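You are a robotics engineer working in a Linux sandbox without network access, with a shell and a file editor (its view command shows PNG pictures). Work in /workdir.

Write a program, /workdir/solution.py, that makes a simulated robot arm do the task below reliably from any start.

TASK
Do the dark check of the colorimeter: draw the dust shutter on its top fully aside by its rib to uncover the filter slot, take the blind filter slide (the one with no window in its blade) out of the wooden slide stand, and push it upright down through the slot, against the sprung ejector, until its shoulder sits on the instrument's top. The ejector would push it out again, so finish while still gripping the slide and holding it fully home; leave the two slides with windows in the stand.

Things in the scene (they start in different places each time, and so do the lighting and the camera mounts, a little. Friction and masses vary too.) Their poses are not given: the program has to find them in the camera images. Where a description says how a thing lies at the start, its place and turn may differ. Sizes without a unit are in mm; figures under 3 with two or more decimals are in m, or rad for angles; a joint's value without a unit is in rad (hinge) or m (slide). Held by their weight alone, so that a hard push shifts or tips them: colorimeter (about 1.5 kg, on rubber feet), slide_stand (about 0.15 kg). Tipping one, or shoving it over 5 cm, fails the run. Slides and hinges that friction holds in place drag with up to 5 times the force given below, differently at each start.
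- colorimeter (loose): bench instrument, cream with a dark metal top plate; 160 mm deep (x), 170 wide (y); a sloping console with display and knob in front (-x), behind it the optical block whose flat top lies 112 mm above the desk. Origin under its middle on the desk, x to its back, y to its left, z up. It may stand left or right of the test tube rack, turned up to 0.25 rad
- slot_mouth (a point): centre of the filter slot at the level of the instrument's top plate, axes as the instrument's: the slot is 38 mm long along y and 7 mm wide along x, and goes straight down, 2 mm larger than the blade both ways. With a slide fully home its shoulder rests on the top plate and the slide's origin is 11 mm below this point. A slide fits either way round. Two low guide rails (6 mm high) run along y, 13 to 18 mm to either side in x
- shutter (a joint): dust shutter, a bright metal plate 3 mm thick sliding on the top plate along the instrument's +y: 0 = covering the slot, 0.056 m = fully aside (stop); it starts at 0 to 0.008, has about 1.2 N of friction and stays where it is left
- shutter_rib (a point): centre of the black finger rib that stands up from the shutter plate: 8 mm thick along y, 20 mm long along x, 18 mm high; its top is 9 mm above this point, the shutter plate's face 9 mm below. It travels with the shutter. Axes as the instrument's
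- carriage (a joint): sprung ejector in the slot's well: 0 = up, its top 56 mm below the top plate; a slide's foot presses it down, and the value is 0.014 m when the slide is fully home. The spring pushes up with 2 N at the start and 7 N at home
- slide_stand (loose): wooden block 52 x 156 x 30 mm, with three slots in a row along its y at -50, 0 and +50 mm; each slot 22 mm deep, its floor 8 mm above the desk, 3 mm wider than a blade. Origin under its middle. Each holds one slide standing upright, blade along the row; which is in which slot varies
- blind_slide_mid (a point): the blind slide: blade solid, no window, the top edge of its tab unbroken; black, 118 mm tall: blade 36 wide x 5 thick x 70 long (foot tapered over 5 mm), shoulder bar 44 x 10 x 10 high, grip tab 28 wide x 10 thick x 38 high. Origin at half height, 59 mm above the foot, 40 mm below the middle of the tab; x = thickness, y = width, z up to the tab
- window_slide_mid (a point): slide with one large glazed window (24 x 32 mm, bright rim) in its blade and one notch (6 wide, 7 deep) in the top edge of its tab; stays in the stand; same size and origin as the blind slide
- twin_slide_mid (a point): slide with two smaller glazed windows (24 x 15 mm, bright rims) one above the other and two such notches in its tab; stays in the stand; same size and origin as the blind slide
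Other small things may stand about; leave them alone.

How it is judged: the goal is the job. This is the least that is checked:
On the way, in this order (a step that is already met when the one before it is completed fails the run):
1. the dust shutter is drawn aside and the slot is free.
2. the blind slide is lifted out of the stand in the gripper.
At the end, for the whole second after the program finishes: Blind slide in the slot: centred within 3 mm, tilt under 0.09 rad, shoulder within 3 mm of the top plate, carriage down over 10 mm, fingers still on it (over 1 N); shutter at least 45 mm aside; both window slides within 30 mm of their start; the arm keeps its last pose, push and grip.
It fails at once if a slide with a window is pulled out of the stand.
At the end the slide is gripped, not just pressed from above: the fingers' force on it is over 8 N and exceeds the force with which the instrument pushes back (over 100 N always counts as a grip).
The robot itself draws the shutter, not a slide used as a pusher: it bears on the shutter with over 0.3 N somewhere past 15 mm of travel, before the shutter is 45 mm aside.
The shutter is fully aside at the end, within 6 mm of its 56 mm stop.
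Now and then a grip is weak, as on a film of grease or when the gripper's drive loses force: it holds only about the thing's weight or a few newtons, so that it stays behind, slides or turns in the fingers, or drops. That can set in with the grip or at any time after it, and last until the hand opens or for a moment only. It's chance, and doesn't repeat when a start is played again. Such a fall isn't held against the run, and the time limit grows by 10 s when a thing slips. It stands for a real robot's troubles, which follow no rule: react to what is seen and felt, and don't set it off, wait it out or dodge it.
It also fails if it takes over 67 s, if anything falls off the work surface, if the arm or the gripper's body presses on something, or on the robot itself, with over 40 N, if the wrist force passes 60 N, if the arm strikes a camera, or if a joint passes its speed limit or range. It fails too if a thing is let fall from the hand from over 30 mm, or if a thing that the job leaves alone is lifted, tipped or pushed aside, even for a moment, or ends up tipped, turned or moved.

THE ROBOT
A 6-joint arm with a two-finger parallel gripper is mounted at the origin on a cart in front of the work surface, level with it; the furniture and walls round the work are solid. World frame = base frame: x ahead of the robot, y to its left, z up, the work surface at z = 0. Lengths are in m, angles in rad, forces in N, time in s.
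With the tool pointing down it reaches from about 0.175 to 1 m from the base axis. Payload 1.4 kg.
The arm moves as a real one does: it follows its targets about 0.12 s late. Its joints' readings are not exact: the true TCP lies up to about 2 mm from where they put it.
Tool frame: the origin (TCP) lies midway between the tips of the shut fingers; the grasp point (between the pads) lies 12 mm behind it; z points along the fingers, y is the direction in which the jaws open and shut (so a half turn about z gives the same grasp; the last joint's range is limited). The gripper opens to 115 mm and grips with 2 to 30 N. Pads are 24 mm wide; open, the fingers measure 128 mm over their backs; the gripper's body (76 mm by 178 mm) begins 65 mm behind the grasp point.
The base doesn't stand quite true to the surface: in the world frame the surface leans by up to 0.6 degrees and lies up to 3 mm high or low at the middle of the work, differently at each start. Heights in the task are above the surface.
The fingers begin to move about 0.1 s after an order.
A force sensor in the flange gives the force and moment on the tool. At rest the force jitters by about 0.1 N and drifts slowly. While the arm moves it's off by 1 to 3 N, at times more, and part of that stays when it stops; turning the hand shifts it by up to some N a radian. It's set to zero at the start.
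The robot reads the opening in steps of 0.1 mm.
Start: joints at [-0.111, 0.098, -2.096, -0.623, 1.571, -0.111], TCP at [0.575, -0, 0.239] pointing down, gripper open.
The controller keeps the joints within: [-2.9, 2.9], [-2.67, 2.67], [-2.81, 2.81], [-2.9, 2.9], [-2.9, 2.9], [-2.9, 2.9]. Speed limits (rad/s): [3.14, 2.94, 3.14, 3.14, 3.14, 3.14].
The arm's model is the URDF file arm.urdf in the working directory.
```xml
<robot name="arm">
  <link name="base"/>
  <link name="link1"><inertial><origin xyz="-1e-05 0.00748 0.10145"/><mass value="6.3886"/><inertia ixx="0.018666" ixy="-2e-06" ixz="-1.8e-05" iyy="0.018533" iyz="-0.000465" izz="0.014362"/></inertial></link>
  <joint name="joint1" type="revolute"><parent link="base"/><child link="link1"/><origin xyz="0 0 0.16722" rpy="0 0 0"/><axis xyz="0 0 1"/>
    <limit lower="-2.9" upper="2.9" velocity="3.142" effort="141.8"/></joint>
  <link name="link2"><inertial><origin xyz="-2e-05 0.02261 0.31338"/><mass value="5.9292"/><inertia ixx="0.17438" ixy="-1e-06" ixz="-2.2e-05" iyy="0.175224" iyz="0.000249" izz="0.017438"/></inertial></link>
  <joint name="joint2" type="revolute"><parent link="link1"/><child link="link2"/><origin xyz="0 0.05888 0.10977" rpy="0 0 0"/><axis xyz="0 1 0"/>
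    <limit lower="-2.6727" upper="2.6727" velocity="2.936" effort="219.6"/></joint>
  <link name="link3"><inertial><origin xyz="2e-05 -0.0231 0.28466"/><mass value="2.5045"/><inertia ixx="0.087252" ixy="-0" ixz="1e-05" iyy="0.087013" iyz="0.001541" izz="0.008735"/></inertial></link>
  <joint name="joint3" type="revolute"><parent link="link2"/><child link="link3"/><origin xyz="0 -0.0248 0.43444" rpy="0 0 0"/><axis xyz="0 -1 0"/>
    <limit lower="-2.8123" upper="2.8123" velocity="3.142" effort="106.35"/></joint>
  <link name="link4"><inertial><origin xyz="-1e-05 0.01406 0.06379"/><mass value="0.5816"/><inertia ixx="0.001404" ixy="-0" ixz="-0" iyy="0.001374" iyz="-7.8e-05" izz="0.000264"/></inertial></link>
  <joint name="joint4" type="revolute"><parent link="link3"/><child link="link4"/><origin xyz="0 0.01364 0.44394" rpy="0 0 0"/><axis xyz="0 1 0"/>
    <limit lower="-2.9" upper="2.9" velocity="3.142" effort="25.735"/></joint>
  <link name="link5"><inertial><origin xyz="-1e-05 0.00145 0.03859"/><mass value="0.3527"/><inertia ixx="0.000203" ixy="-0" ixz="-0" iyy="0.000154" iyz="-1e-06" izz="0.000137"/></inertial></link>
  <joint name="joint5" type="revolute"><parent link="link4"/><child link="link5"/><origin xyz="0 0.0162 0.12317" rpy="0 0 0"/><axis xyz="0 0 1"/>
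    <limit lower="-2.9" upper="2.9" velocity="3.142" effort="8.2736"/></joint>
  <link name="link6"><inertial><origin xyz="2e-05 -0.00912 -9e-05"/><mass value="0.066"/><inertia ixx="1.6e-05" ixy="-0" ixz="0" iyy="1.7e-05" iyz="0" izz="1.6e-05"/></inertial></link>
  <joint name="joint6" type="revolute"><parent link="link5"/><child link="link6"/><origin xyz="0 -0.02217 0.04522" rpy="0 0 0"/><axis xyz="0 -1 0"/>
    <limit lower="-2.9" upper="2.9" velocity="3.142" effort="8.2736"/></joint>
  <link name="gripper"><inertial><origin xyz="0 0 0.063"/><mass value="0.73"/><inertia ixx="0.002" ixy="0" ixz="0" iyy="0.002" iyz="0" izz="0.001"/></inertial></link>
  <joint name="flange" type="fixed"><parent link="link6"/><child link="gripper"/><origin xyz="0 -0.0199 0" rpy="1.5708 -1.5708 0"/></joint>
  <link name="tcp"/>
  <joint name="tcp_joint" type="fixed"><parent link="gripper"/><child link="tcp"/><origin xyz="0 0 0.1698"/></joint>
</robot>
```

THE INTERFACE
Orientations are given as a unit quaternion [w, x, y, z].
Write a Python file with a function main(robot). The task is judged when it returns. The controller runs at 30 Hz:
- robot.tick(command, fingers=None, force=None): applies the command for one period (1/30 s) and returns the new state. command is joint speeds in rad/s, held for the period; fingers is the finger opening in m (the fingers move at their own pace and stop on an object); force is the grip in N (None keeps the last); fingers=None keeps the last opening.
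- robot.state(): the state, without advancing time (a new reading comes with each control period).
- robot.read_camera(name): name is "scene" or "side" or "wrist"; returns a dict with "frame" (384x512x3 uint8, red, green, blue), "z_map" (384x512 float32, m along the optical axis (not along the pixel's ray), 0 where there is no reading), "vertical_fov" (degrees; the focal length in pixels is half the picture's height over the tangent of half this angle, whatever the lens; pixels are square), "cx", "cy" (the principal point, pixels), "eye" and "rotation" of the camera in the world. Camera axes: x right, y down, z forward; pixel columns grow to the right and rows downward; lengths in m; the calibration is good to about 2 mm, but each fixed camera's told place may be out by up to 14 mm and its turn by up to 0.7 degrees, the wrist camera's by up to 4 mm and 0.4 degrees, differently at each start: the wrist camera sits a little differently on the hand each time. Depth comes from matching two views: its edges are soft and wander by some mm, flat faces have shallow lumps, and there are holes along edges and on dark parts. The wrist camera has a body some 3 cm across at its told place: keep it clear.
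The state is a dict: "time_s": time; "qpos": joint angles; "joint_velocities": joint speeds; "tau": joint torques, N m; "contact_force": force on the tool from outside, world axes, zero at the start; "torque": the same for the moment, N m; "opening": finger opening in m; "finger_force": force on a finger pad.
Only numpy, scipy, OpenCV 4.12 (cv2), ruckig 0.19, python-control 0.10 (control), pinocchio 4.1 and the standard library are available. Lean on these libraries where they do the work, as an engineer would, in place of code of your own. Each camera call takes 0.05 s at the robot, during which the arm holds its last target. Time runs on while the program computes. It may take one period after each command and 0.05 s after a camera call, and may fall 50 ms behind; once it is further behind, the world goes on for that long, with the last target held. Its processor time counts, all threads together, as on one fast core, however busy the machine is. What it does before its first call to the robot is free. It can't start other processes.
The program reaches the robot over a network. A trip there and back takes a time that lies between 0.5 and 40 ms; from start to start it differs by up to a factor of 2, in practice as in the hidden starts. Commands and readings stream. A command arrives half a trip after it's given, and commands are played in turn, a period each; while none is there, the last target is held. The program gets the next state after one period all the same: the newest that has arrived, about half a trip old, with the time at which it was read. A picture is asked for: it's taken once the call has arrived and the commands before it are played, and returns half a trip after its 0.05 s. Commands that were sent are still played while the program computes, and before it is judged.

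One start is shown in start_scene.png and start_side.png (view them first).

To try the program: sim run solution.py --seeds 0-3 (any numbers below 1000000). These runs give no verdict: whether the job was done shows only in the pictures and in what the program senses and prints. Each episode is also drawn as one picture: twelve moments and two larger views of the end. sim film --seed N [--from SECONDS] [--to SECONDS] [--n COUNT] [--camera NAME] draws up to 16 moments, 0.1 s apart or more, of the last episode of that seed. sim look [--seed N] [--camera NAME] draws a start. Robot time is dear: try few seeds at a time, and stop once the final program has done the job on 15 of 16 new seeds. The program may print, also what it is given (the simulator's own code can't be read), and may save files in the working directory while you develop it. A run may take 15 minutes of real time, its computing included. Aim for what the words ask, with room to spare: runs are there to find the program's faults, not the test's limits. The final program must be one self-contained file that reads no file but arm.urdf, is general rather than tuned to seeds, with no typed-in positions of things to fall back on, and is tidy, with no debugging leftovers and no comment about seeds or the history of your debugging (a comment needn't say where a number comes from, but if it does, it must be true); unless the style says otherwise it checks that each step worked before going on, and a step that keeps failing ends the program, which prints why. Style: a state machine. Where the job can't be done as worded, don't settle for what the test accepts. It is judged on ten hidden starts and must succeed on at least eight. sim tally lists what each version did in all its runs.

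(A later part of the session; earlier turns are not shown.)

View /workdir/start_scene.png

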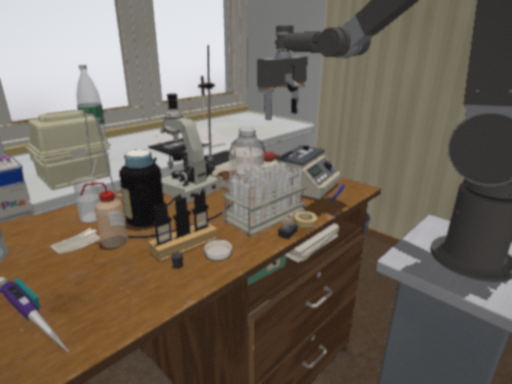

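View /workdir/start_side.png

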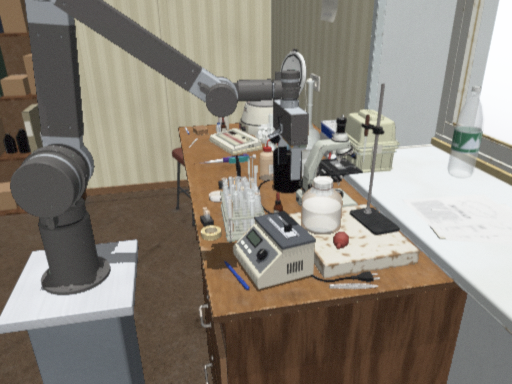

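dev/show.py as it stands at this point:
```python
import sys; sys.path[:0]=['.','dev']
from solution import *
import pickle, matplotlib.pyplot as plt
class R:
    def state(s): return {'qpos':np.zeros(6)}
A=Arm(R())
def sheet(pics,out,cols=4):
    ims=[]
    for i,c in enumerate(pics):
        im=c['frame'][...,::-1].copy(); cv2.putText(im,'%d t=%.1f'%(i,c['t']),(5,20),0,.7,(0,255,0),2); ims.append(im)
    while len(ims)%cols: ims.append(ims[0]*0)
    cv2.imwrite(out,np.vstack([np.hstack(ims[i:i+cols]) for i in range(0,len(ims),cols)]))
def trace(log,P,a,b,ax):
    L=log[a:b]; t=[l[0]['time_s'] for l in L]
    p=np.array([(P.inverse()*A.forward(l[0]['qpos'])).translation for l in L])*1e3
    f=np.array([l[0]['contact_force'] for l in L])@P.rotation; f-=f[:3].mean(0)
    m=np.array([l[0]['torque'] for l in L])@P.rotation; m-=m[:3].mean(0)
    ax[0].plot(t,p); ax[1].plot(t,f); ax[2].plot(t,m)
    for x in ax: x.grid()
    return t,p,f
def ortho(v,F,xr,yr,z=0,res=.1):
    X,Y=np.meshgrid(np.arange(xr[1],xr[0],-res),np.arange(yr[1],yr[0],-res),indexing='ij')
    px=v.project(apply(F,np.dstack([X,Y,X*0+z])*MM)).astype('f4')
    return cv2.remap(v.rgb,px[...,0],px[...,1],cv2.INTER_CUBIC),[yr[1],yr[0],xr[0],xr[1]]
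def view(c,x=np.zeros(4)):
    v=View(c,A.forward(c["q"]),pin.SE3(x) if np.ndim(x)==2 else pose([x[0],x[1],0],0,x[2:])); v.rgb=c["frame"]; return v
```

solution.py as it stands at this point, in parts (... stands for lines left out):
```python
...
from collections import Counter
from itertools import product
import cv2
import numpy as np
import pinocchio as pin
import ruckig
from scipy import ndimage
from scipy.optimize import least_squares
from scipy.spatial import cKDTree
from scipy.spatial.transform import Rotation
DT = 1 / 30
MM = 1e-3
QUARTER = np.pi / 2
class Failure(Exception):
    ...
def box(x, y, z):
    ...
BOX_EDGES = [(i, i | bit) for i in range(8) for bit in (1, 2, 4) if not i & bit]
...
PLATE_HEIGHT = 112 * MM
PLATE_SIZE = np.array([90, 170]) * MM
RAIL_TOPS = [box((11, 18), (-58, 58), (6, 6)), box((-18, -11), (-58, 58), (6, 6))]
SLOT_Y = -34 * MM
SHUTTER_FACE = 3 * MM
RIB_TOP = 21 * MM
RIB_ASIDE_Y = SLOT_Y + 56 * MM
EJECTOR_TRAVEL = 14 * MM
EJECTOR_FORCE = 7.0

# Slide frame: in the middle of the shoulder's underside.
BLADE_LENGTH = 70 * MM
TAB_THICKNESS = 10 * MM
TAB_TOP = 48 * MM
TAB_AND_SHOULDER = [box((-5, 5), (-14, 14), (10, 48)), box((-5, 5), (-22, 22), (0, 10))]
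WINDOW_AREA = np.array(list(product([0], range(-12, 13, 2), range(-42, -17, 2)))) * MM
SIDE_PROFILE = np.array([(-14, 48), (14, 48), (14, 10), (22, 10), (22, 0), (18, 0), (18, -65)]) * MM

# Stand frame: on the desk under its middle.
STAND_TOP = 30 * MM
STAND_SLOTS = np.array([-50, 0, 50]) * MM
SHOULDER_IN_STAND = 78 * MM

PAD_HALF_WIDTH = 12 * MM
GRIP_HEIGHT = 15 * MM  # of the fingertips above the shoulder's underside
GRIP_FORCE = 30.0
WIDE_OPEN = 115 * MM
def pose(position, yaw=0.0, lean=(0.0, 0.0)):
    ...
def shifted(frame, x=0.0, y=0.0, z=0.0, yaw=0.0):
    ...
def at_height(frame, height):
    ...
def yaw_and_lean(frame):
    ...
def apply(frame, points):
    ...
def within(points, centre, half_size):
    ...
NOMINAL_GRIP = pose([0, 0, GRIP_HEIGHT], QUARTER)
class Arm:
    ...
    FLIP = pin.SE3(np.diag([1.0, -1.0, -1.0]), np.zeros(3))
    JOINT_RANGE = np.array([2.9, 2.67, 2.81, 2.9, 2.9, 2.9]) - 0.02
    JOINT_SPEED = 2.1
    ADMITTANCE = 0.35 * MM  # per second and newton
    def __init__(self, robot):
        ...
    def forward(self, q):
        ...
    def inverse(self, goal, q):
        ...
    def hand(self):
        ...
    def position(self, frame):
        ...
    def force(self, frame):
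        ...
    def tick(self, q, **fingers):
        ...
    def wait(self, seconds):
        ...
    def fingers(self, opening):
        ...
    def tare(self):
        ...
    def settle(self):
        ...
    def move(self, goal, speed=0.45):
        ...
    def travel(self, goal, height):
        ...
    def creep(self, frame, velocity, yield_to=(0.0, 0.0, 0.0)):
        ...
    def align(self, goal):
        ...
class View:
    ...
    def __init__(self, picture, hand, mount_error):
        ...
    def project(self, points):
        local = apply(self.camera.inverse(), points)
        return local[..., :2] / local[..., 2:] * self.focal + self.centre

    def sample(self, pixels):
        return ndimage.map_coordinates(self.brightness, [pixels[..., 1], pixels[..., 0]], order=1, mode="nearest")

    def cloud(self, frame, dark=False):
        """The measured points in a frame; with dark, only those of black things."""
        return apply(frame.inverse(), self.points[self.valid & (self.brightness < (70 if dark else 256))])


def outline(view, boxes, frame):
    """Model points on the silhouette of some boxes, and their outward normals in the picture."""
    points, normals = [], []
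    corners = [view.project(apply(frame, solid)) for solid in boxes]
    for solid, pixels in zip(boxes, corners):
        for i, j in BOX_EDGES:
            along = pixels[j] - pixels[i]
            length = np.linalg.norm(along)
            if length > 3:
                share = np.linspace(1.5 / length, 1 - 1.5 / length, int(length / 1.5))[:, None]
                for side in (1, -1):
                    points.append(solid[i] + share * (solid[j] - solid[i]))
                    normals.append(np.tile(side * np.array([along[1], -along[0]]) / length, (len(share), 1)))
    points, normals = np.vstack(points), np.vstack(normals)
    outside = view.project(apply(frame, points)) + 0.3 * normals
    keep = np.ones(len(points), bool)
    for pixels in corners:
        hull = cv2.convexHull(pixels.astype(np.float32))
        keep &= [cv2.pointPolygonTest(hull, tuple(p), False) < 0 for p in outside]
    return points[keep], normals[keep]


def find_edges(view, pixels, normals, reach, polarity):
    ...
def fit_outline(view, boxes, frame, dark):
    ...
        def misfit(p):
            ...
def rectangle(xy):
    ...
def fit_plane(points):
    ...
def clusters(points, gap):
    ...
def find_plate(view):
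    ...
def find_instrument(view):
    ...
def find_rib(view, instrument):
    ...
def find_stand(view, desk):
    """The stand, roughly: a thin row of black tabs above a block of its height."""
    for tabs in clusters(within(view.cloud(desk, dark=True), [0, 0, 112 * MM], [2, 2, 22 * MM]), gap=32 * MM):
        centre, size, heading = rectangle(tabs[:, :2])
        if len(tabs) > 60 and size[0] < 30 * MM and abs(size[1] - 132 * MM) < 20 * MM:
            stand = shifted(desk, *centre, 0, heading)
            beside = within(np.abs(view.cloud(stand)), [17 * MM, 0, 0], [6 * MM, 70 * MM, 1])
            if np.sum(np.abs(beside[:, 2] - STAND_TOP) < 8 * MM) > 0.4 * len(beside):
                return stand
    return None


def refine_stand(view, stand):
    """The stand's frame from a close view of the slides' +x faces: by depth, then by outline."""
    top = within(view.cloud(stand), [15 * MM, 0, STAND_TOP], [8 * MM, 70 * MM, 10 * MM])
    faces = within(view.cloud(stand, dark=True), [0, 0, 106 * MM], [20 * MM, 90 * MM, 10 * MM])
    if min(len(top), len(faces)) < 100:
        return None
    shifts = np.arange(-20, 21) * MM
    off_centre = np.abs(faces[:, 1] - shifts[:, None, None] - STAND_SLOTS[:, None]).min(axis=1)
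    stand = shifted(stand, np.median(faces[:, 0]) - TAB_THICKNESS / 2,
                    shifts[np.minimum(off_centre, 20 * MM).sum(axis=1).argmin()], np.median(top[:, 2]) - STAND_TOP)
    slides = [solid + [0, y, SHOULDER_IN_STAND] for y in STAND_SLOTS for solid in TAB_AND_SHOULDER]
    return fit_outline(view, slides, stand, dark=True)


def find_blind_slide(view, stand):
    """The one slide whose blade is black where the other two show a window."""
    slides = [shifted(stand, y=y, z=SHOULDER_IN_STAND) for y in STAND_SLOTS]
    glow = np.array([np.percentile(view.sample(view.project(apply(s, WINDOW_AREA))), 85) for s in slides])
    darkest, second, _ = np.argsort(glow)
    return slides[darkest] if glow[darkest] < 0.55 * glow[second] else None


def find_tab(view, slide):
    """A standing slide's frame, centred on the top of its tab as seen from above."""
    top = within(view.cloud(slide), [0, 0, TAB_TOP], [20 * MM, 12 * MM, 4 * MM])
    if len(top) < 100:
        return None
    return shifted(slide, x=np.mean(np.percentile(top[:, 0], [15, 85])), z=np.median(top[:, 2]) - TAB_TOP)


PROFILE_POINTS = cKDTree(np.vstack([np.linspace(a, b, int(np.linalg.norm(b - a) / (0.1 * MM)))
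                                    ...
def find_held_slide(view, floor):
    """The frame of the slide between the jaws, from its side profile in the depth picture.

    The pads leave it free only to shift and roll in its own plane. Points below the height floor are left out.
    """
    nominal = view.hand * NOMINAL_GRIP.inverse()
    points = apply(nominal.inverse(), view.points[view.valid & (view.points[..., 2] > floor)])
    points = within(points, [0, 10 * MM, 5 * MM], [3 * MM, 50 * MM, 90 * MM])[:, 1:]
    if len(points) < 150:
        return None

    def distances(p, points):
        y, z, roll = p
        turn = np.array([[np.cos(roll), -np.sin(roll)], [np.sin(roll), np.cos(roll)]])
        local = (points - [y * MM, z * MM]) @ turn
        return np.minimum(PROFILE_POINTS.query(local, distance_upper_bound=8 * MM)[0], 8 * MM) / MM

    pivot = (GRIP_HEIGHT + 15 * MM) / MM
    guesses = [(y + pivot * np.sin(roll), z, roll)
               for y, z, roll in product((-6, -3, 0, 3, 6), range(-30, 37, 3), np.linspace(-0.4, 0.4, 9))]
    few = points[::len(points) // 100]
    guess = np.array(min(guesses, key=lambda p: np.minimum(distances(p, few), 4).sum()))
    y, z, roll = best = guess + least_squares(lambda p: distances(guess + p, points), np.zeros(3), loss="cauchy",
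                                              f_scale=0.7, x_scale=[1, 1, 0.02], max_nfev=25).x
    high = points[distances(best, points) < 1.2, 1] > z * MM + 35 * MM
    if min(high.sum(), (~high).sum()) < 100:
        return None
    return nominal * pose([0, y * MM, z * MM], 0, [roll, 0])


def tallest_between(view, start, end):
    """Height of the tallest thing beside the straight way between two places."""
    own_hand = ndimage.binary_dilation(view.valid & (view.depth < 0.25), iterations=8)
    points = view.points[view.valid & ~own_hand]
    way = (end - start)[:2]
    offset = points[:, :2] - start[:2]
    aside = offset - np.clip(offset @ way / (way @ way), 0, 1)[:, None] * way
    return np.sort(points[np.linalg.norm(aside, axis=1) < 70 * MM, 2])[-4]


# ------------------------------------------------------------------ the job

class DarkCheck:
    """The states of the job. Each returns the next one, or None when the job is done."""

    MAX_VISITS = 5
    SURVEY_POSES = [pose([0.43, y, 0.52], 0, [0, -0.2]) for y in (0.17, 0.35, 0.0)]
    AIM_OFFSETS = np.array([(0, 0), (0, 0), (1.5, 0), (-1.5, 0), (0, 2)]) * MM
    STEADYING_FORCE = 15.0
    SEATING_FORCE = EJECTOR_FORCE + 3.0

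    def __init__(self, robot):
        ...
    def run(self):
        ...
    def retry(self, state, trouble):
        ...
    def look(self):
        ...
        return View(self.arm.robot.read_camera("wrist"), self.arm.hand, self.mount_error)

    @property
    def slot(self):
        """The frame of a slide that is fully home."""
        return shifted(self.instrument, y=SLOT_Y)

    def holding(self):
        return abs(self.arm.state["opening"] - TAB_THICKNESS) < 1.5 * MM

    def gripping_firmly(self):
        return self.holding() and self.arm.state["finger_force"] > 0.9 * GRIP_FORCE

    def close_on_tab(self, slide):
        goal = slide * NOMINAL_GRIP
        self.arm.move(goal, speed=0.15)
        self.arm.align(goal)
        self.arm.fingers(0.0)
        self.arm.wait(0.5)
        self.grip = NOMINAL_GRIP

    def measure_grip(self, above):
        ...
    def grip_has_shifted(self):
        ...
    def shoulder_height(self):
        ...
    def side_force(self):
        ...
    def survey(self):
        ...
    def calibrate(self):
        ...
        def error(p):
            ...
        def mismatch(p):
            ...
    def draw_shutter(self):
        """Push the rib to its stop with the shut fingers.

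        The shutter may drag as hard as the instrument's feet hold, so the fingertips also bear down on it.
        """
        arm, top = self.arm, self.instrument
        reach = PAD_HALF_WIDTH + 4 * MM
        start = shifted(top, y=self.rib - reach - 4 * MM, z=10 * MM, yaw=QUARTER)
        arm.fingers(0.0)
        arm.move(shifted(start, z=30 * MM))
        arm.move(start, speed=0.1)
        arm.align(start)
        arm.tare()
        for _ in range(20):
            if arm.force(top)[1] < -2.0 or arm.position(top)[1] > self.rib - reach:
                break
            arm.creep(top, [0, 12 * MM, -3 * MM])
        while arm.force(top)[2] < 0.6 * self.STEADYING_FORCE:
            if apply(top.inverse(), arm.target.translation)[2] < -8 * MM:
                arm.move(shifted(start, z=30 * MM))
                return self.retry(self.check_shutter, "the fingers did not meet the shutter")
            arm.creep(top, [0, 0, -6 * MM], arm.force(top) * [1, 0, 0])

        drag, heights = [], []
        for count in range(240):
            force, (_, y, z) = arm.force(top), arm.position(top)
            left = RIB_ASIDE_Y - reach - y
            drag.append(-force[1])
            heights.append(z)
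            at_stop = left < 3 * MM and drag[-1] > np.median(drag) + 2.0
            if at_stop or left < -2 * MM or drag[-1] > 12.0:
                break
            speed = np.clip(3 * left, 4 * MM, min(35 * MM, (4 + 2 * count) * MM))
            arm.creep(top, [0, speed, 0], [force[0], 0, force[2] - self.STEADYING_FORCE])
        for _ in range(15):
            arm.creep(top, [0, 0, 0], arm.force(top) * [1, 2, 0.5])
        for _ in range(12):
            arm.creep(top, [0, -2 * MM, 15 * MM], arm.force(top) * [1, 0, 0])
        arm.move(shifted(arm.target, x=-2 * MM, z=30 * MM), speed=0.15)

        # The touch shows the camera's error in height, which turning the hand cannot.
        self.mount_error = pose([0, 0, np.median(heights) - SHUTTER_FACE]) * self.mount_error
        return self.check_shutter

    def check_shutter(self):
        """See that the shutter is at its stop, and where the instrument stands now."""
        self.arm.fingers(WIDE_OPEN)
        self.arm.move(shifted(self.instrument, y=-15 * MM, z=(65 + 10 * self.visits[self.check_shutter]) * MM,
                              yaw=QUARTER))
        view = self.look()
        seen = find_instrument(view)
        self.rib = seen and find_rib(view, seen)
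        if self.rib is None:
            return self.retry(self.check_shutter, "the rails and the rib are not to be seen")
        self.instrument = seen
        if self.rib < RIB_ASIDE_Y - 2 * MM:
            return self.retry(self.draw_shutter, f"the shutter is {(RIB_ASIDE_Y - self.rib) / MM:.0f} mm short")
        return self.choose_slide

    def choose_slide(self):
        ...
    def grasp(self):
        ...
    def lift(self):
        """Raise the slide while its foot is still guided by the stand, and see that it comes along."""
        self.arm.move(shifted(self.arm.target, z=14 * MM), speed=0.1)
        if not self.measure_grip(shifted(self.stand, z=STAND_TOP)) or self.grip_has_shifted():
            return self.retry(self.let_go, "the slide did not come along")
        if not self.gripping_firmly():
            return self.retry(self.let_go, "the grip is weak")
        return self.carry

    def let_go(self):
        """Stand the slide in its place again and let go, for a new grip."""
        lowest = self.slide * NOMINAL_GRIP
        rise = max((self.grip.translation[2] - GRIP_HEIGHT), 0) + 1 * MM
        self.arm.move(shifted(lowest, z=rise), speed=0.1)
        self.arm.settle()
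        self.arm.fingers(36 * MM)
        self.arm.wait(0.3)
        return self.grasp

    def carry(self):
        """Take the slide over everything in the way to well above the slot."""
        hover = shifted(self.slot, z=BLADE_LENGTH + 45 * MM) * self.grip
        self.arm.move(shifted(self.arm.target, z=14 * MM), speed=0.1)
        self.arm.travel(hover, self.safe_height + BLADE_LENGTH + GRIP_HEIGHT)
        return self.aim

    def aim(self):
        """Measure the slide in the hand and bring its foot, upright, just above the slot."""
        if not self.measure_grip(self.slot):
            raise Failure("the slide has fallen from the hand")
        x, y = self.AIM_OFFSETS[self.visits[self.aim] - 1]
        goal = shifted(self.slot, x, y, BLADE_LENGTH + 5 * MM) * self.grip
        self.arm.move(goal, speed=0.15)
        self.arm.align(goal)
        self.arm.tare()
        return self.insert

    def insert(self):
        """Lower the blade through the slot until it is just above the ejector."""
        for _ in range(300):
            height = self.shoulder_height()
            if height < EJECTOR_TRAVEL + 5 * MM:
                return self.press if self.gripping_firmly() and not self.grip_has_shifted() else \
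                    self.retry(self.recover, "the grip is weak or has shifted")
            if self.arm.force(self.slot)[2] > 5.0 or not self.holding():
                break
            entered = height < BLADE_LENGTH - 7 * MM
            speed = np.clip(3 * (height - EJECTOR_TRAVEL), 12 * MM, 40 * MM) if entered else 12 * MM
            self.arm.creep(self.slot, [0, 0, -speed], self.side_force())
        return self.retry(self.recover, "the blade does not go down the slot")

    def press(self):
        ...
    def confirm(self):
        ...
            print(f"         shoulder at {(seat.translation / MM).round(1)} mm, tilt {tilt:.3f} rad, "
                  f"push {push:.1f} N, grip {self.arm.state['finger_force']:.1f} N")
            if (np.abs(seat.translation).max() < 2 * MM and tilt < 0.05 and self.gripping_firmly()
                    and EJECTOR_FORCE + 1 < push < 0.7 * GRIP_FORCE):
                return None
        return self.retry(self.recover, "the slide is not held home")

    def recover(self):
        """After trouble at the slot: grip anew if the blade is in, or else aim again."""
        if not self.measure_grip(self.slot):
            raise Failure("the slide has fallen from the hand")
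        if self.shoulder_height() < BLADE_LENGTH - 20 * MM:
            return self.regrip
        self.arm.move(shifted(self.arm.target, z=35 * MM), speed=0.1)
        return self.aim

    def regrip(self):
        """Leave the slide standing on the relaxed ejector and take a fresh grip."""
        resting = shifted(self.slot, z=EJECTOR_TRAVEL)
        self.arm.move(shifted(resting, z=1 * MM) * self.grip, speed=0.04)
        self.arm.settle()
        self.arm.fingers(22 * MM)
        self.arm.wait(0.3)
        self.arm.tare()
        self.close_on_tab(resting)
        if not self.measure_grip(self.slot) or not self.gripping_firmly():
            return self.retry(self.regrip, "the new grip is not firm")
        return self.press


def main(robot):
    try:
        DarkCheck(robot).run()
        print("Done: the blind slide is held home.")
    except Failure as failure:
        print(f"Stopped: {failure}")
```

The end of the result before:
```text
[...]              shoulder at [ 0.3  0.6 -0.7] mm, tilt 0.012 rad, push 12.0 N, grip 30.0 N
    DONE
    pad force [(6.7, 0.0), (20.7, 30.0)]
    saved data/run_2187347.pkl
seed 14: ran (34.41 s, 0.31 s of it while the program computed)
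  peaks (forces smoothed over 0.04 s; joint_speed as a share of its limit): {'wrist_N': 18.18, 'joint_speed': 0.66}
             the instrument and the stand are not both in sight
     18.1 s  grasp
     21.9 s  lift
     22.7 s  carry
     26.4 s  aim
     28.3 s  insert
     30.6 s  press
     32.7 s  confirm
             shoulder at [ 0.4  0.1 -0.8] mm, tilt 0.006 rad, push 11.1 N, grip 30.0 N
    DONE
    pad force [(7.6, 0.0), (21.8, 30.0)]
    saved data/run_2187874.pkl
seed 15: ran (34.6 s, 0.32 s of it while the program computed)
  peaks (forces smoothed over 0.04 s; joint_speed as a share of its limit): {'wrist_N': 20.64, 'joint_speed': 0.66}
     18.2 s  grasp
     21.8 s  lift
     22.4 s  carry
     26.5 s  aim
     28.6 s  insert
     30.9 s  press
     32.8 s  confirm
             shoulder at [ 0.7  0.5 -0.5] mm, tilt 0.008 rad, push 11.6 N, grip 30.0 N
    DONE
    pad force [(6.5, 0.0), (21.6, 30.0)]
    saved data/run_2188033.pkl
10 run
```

```bash
cd /workdir; cat > dev/t7.py <<'E'
from show import *
import glob
al=[]
for f in sorted(glob.glob('data/run_218[4-9]*.pkl')):
    pics,log,ex=pickle.load(open(f,'rb')); v=view(pics[0]); P=find_plate(v); P2=pin.SE3(ex['P']); D=shifted(P or P2,z=-PLATE_HEIGHT); B=pin.SE3(ex['B'])
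    S=find_stand(v,D); print(f,P is not None,S is not None,P2.translation.round(3),B.translation.round(3),round(yaw_and_lean(B)[0],2),round(tallest_between(v,B.translation,P2.translation),3))
    for tabs in clusters(within(v.cloud(D,dark=True),[0,0,.112],[2,2,.022]),.032):
        c,sz,h=rectangle(tabs[:,:2])
        if np.linalg.norm(apply(D,np.r_[c,0])[:2]-B.translation[:2])<.08:
            st=shifted(D,*c,0,h); b=within(np.abs(v.cloud(st)),[.017,0,0],[.006,.07,1]); print('    ',len(tabs),sz.round(3),np.mean(abs(b[:,2]-.03)<.008).round(2),end='')
    vs=view(pics[4+(S is None or P is None)],ex['me']); 
    for y in (-2,-1,0,1,2): print(' %d'%np.percentile(vs.sample(vs.project(apply(shifted(B,y=y*.05),WINDOW_AREA))),85),end='')
    print()
    al.append(pics[0] if S is None or P is None else pics[4])
sheet(al,'pics/a.png')
E
python dev/t7.py
```

View /workdir/pics/a.png

```text
data/run_2184857.pkl True True [ 0.483 -0.13   0.109] [0.536 0.415 0.078] -0.21 0.167
     128 [0.007 0.134] 0.99 135 151 11 123 126
data/run_2184884.pkl True True [0.511 0.488 0.11 ] [ 0.521 -0.104  0.074] -0.16 0.166
     280 [0.012 0.133] 0.89 184 181 19 121 220
data/run_2184902.pkl True True [0.507 0.507 0.114] [ 0.558 -0.051  0.074] -0.23 0.167
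     325 [0.015 0.137] 0.92 203 165 14 223 227
data/run_2184927.pkl True True [ 0.521 -0.1    0.115] [0.481 0.491 0.079] -0.16 0.175
     204 [0.008 0.133] 0.91 162 200 48 232 221
data/run_2186450.pkl True True [0.505 0.421 0.115] [ 0.481 -0.134  0.076] 0.18 0.168
     183 [0.009 0.142] 0.93 130 232 20 179 197
data/run_2186472.pkl True True [ 0.512 -0.117  0.112] [0.543 0.44  0.077] -0.05 0.165
     262 [0.009 0.132] 0.93 175 174 13 156 172
data/run_2186513.pkl True False [0.544 0.44  0.11 ] [ 0.541 -0.078  0.077] 0.23 0.173
     90 [0.005 0.091] 0.88     6 [0.001 0.004] 0.32 200 169 57 163 194
data/run_2186530.pkl True True [ 0.522 -0.101  0.114] [0.562 0.433 0.079] -0.07 0.174
     326 [0.012 0.14 ] 0.89 164 153 14 162 161
data/run_2187132.pkl True True [ 0.544 -0.121  0.112] [0.485 0.471 0.079] 0.18 0.17
     302 [0.01  0.129] 0.88 194 185 22 240 205
data/run_2187276.pkl True True [ 0.508 -0.101  0.11 ] [0.508 0.505 0.073] -0.2 0.158
     205 [0.007 0.139] 0.95 247 249 33 211 210
data/run_2187347.pkl True True [0.495 0.41  0.113] [ 0.486 -0.139  0.076] -0.22 0.167
     308 [0.013 0.137] 0.83 105 163 39 159 142
data/run_2187538.pkl True True [0.52  0.476 0.112] [ 0.527 -0.104  0.08 ] -0.18 0.167
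     330 [0.014 0.143] 0.88 191 194 15 185 194
data/run_2187874.pkl True False [0.512 0.467 0.111] [ 0.501 -0.036  0.078] 0.1 0.166
     75 [0.005 0.085] 0.95     12 [0.001 0.007] 0.33 215 204 33 94 205
data/run_2188033.pkl True True [ 0.526 -0.129  0.107] [0.496 0.511 0.077] -0.07 0.167
     102 [0.005 0.131] 1.0 215 175 47 176 218
```

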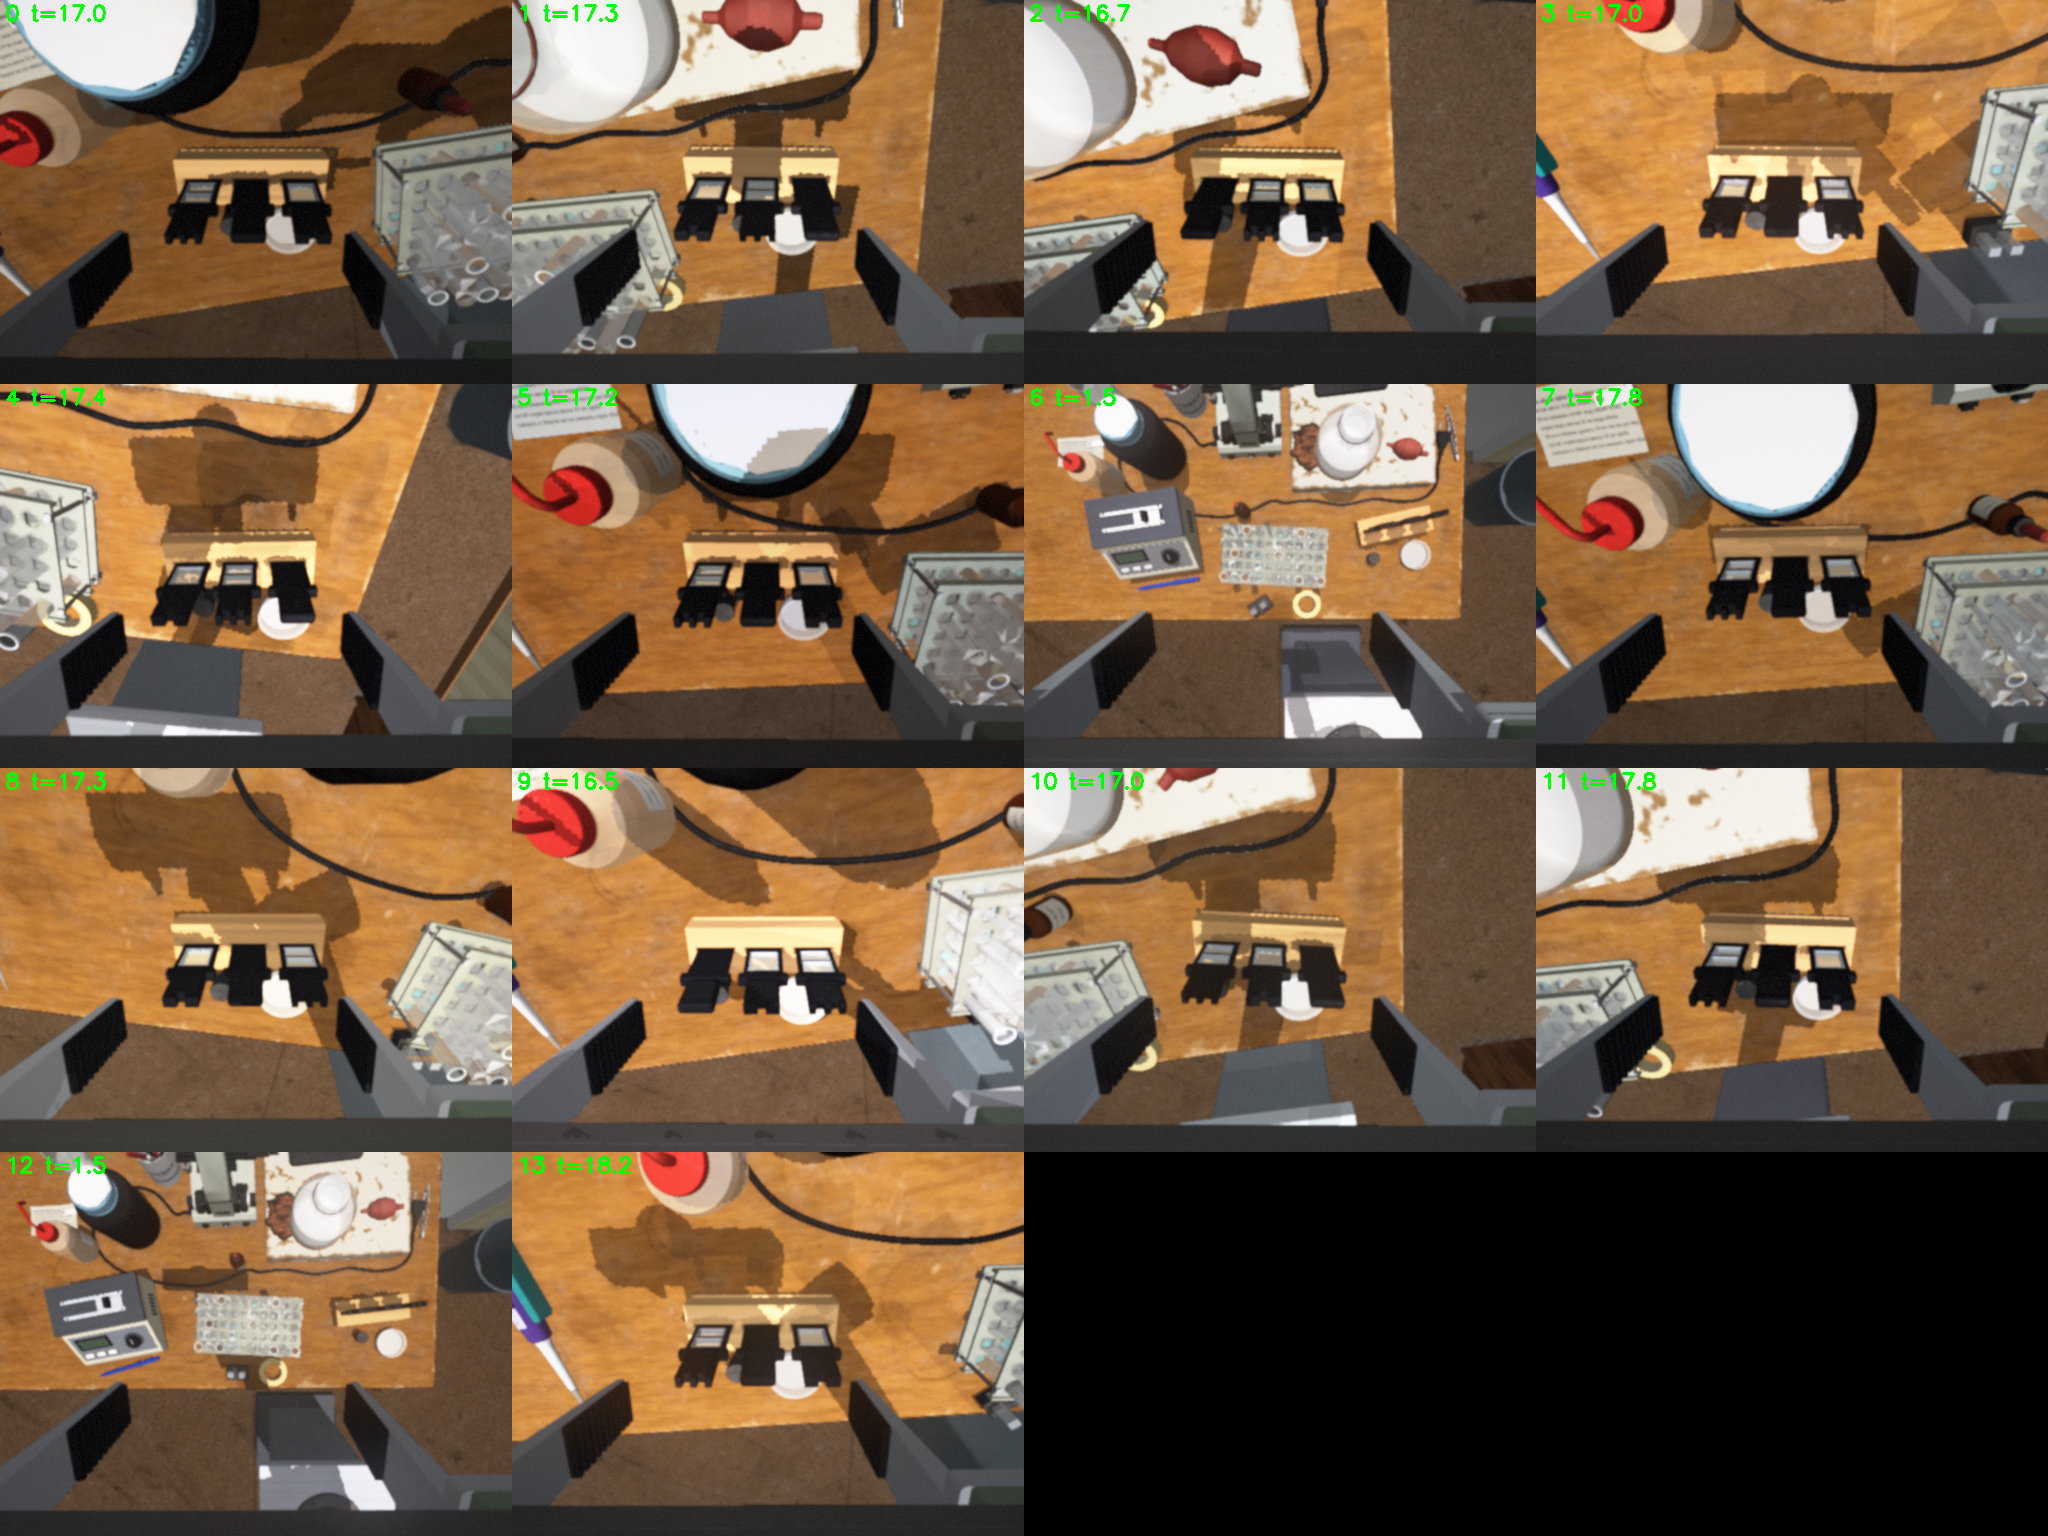

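```bash
cd /workdir; python - <<'E'
s=open('solution.py').read()
def rep(a,b,n=1):
    global s
    assert s.count(a)==n,(a,s.count(a)); s=s.replace(a,b)
def between(a,b,new):
    global s
    i=s.index(a); j=s.index(b,i); s=s[:i]+new+s[j:]
between("    def cloud(self","\n\ndef outline",'''    def cloud(self, frame, where=True):
        """The measured points, in a frame."""
        return apply(frame.inverse(), self.points[self.valid & where])
''')
rep('''    for tabs in clusters(within(view.cloud(desk, dark=True), [0, 0, 112 * MM], [2, 2, 22 * MM]), gap=32 * MM):
''','''    desk_brightness = np.median(view.brightness[view.valid & (np.abs(view.points[..., 2]) < 10 * MM)])
    dark = view.cloud(desk, view.brightness < 0.7 * desk_brightness)
    for tabs in clusters(within(dark, [0, 0, 112 * MM], [2, 2, 22 * MM]), gap=24 * MM):
''')
rep("view.cloud(stand, dark=True)","view.cloud(stand)")
rep("apply(nominal.inverse(), view.points[view.valid & (view.points[..., 2] > floor)])","view.cloud(nominal, view.points[..., 2] > floor)")
rep("SIDE_PROFILE =","TAB_FACE = np.array(list(product([5], range(-10, 11, 2), range(4, 35, 2)))) * MM\nSIDE_PROFILE =")
between("def find_blind_slide","\n\ndef find_tab",'''def find_blind_slide(view, stand):
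    """The one slide whose blade is as black as its tab, where the other two show a bright window."""
    def brightness(slide, area):
        return np.percentile(view.sample(view.project(apply(slide, area))), 85)

    slides = [shifted(stand, y=y, z=SHOULDER_IN_STAND) for y in STAND_SLOTS]
    blind = [s for s in slides if brightness(s, WINDOW_AREA) < brightness(s, TAB_FACE) + 35]
    return blind[0] if len(blind) == 1 else None
''')
rep("MAX_VISITS = 5","MAX_VISITS = 6")
rep("[(0, 0), (0, 0), (1.5, 0), (-1.5, 0), (0, 2)]","[(0, 0), (0, 0), (1.5, 0), (-1.5, 0), (0, 2), (0, -2)]")
rep("        while arm.force(top)[2] < 0.6 * self.STEADYING_FORCE:","        while arm.force(top)[2] < 5.0 + abs(arm.force(top)[1]):  # more than rubbing down the rib gives")
rep("drag, heights = [], []","drag = []")
rep("force, (_, y, z) = arm.force(top)","force, (_, y, touch_height) = arm.force(top)")
rep("            heights.append(z)\n","")
rep("np.median(heights) - SHUTTER_FACE","touch_height - SHUTTER_FACE")
rep('''        if self.rib < RIB_ASIDE_Y - 2 * MM:
            return self.retry(self.draw_shutter, f"the shutter is {(RIB_ASIDE_Y - self.rib) / MM:.0f} mm short")
''','''        print(f"         the shutter is {(self.rib - SLOT_Y) / MM:.1f} mm aside")
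        if self.rib < RIB_ASIDE_Y - 2 * MM:
            return self.retry(self.draw_shutter, "the shutter is short of its stop")
''')
rep('''    def holding(self):''','''    @property
    def stand_top(self):
        return shifted(self.stand, z=STAND_TOP)

    def holding(self):''')
rep("self.measure_grip(shifted(self.stand, z=STAND_TOP))","self.measure_grip(self.stand_top)")
between("    def let_go","    def insert",'''    def let_go(self):
        """Stand the slide in its place again and let go, for a new grip."""
        held = self.measure_grip(self.stand_top)
        if held:
            raised = apply(self.slide.inverse(), held.translation)[2]
            self.arm.move(shifted(self.arm.target, z=min(2 * MM - raised, 0)), speed=0.1)
            self.arm.settle()
        self.arm.fingers(36 * MM)
        self.arm.wait(0.3)
        return self.grasp

    def carry(self):
        """Take the slide over everything in the way to well above the slot."""
        height = self.safe_height + BLADE_LENGTH + self.grip.translation[2]
        self.arm.move(shifted(self.arm.target, z=14 * MM), speed=0.1)
        self.arm.move(at_height(self.arm.target, height))
        if not self.holding():
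            return self.retry(self.choose_slide, "the slide has fallen above the stand")
        self.arm.travel(shifted(self.slot, z=BLADE_LENGTH + 45 * MM) * self.grip, height)
        return self.aim

    def aim(self):
        """Measure the slide in the hand and bring its foot, upright, just above the slot."""
        if not self.measure_grip(self.slot):
            return self.retry(self.recover, "the slide is not to be seen in the hand")
        x, y = self.AIM_OFFSETS[self.visits[self.aim] - 1]
        goal = shifted(self.slot, x, y, BLADE_LENGTH + 5 * MM) * self.grip
        self.arm.move(goal, speed=0.15)
        self.arm.align(goal)
        self.arm.tare()
        return self.insert

''')
rep('''                return self.press if self.gripping_firmly() and not self.grip_has_shifted() else \\
                    self.retry(self.recover, "the grip is weak or has shifted")
''','''                if self.grip_has_shifted() or not self.gripping_firmly():
                    return self.retry(self.recover, "the grip is weak or has shifted")
                return self.press
''')
between("    def recover","\n\ndef main",'''    def recover(self):
        """After trouble at the slot: grip anew if the blade is in, or else aim again."""
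        if not self.measure_grip(self.slot):
            return self.retry(self.recover, "the slide's pose is unclear") if self.holding() else self.search_slot
        if self.shoulder_height() < BLADE_LENGTH - 20 * MM:
            return self.regrip
        self.arm.move(shifted(self.arm.target, z=35 * MM), speed=0.1)
        return self.aim

    def search_slot(self):
        """The hand is empty: see whether the slide has dropped into the slot."""
        self.arm.fingers(36 * MM)
        self.arm.wait(0.3)
        self.arm.move(shifted(self.resting * NOMINAL_GRIP, z=55 * MM), speed=0.2)
        if not find_tab(self.look(), self.resting):
            raise Failure("the slide has fallen from the hand and does not stand in the slot")
        return self.grasp_in_slot

    def regrip(self):
        """Let the ejector relax, so that it cannot throw the slide, and let go."""
        self.arm.move(shifted(self.resting, z=1 * MM) * self.grip, speed=0.04)
        self.arm.settle()
        self.arm.fingers(22 * MM)
        self.arm.wait(0.3)
        return self.grasp_in_slot

    def grasp_in_slot(self):
        """Grip the slide as it stands on the ejector."""
        self.close_on_tab(self.resting)
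        if not self.measure_grip(self.slot) or not self.gripping_firmly():
            return self.retry(self.recover, "the new grip is not firm")
        return self.press
''')
rep('''        self.arm.align(goal)
        self.arm.fingers(0.0)''','''        self.arm.align(goal)
        self.arm.tare()
        self.arm.fingers(0.0)''')
rep('''    @property
    def stand_top''','''    @property
    def resting(self):
        """The frame of a slide that stands on the ejector."""
        return shifted(self.slot, z=EJECTOR_TRAVEL)

    @property
    def stand_top''')
open('solution.py','w').write(s)
E
cat > dev/t7.py <<'E'
from show import *
import glob
for f in sorted(glob.glob('data/run_218[4-9]*.pkl')):
    pics,log,ex=pickle.load(open(f,'rb')); v=view(pics[0]); P=find_plate(v); D=shifted(P,z=-PLATE_HEIGHT); B=pin.SE3(ex['B'])
    S=find_stand(v,D); k=[i for i,p in enumerate(pics) if abs(yaw_and_lean(A.forward(p['q']))[0])<.4 and i>2][0]
    vs=view(pics[k],ex['me']); S2=refine_stand(vs,S); B2=find_blind_slide(vs,S2)
    br=lambda s,a:int(np.percentile(vs.sample(vs.project(apply(s,a))),85))
    print(((S.inverse()*S2).translation*1e3).round(1),((B.inverse()*B2).translation*1e3).round(1),[(br(s,WINDOW_AREA),br(s,TAB_FACE)) for s in [shifted(S2,y=y,z=.078) for y in STAND_SLOTS]])
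E
python dev/t7.py
```

```text
[ 1.8 -3.4  1.1] [0.2 0.  0.7] [(151, 12), (11, 11), (122, 12)]
[-0.5 -0.6 -1.9] [ 1.1 -0.   0.5] [(20, 20), (120, 21), (217, 20)]
[-7.   9.5 -1.3] [ 0.5 -0.   0.8] [(203, 16), (165, 17), (14, 17)]
[ 1.7 -9.3 -0.6] [ 0.9 -0.   1.6] [(199, 45), (49, 46), (232, 44)]
[-0.7  6.9 -2.8] [1.5 0.  0.9] [(20, 21), (181, 21), (197, 21)]
[-0.3 -7.8  2.1] [-0.4 -0.   0. ] [(174, 14), (13, 14), (154, 15)]
[-1.2  9.4 -6.8] [0.5 0.  1.3] [(170, 54), (56, 49), (163, 47)]
[ 2.9 -7.6 -6.9] [-0.1  0.   1.2] [(154, 15), (13, 15), (161, 15)]
[ 2.2 -7.4 -0.7] [0.9 0.  1.1] [(185, 25), (23, 25), (240, 25)]
[ 3.6 -3.4  5.2] [ 0.6  0.  -0. ] [(248, 36), (249, 34), (33, 36)]
[-2.2  5.3 -5.9] [1.8 0.  1.2] [(39, 37), (160, 34), (142, 35)]
[-2.1  4.4 -2.9] [-2.2 -0.   0.6] [(202, 17), (14, 18), (185, 17)]
[-0.3  6.  -2.5] [ 1.8 -0.   1.1] [(215, 56), (204, 48), (33, 32)]
[  4.  -15.4  -5.3] [0.5 0.  0.7] [(175, 44), (47, 45), (176, 50)]
```

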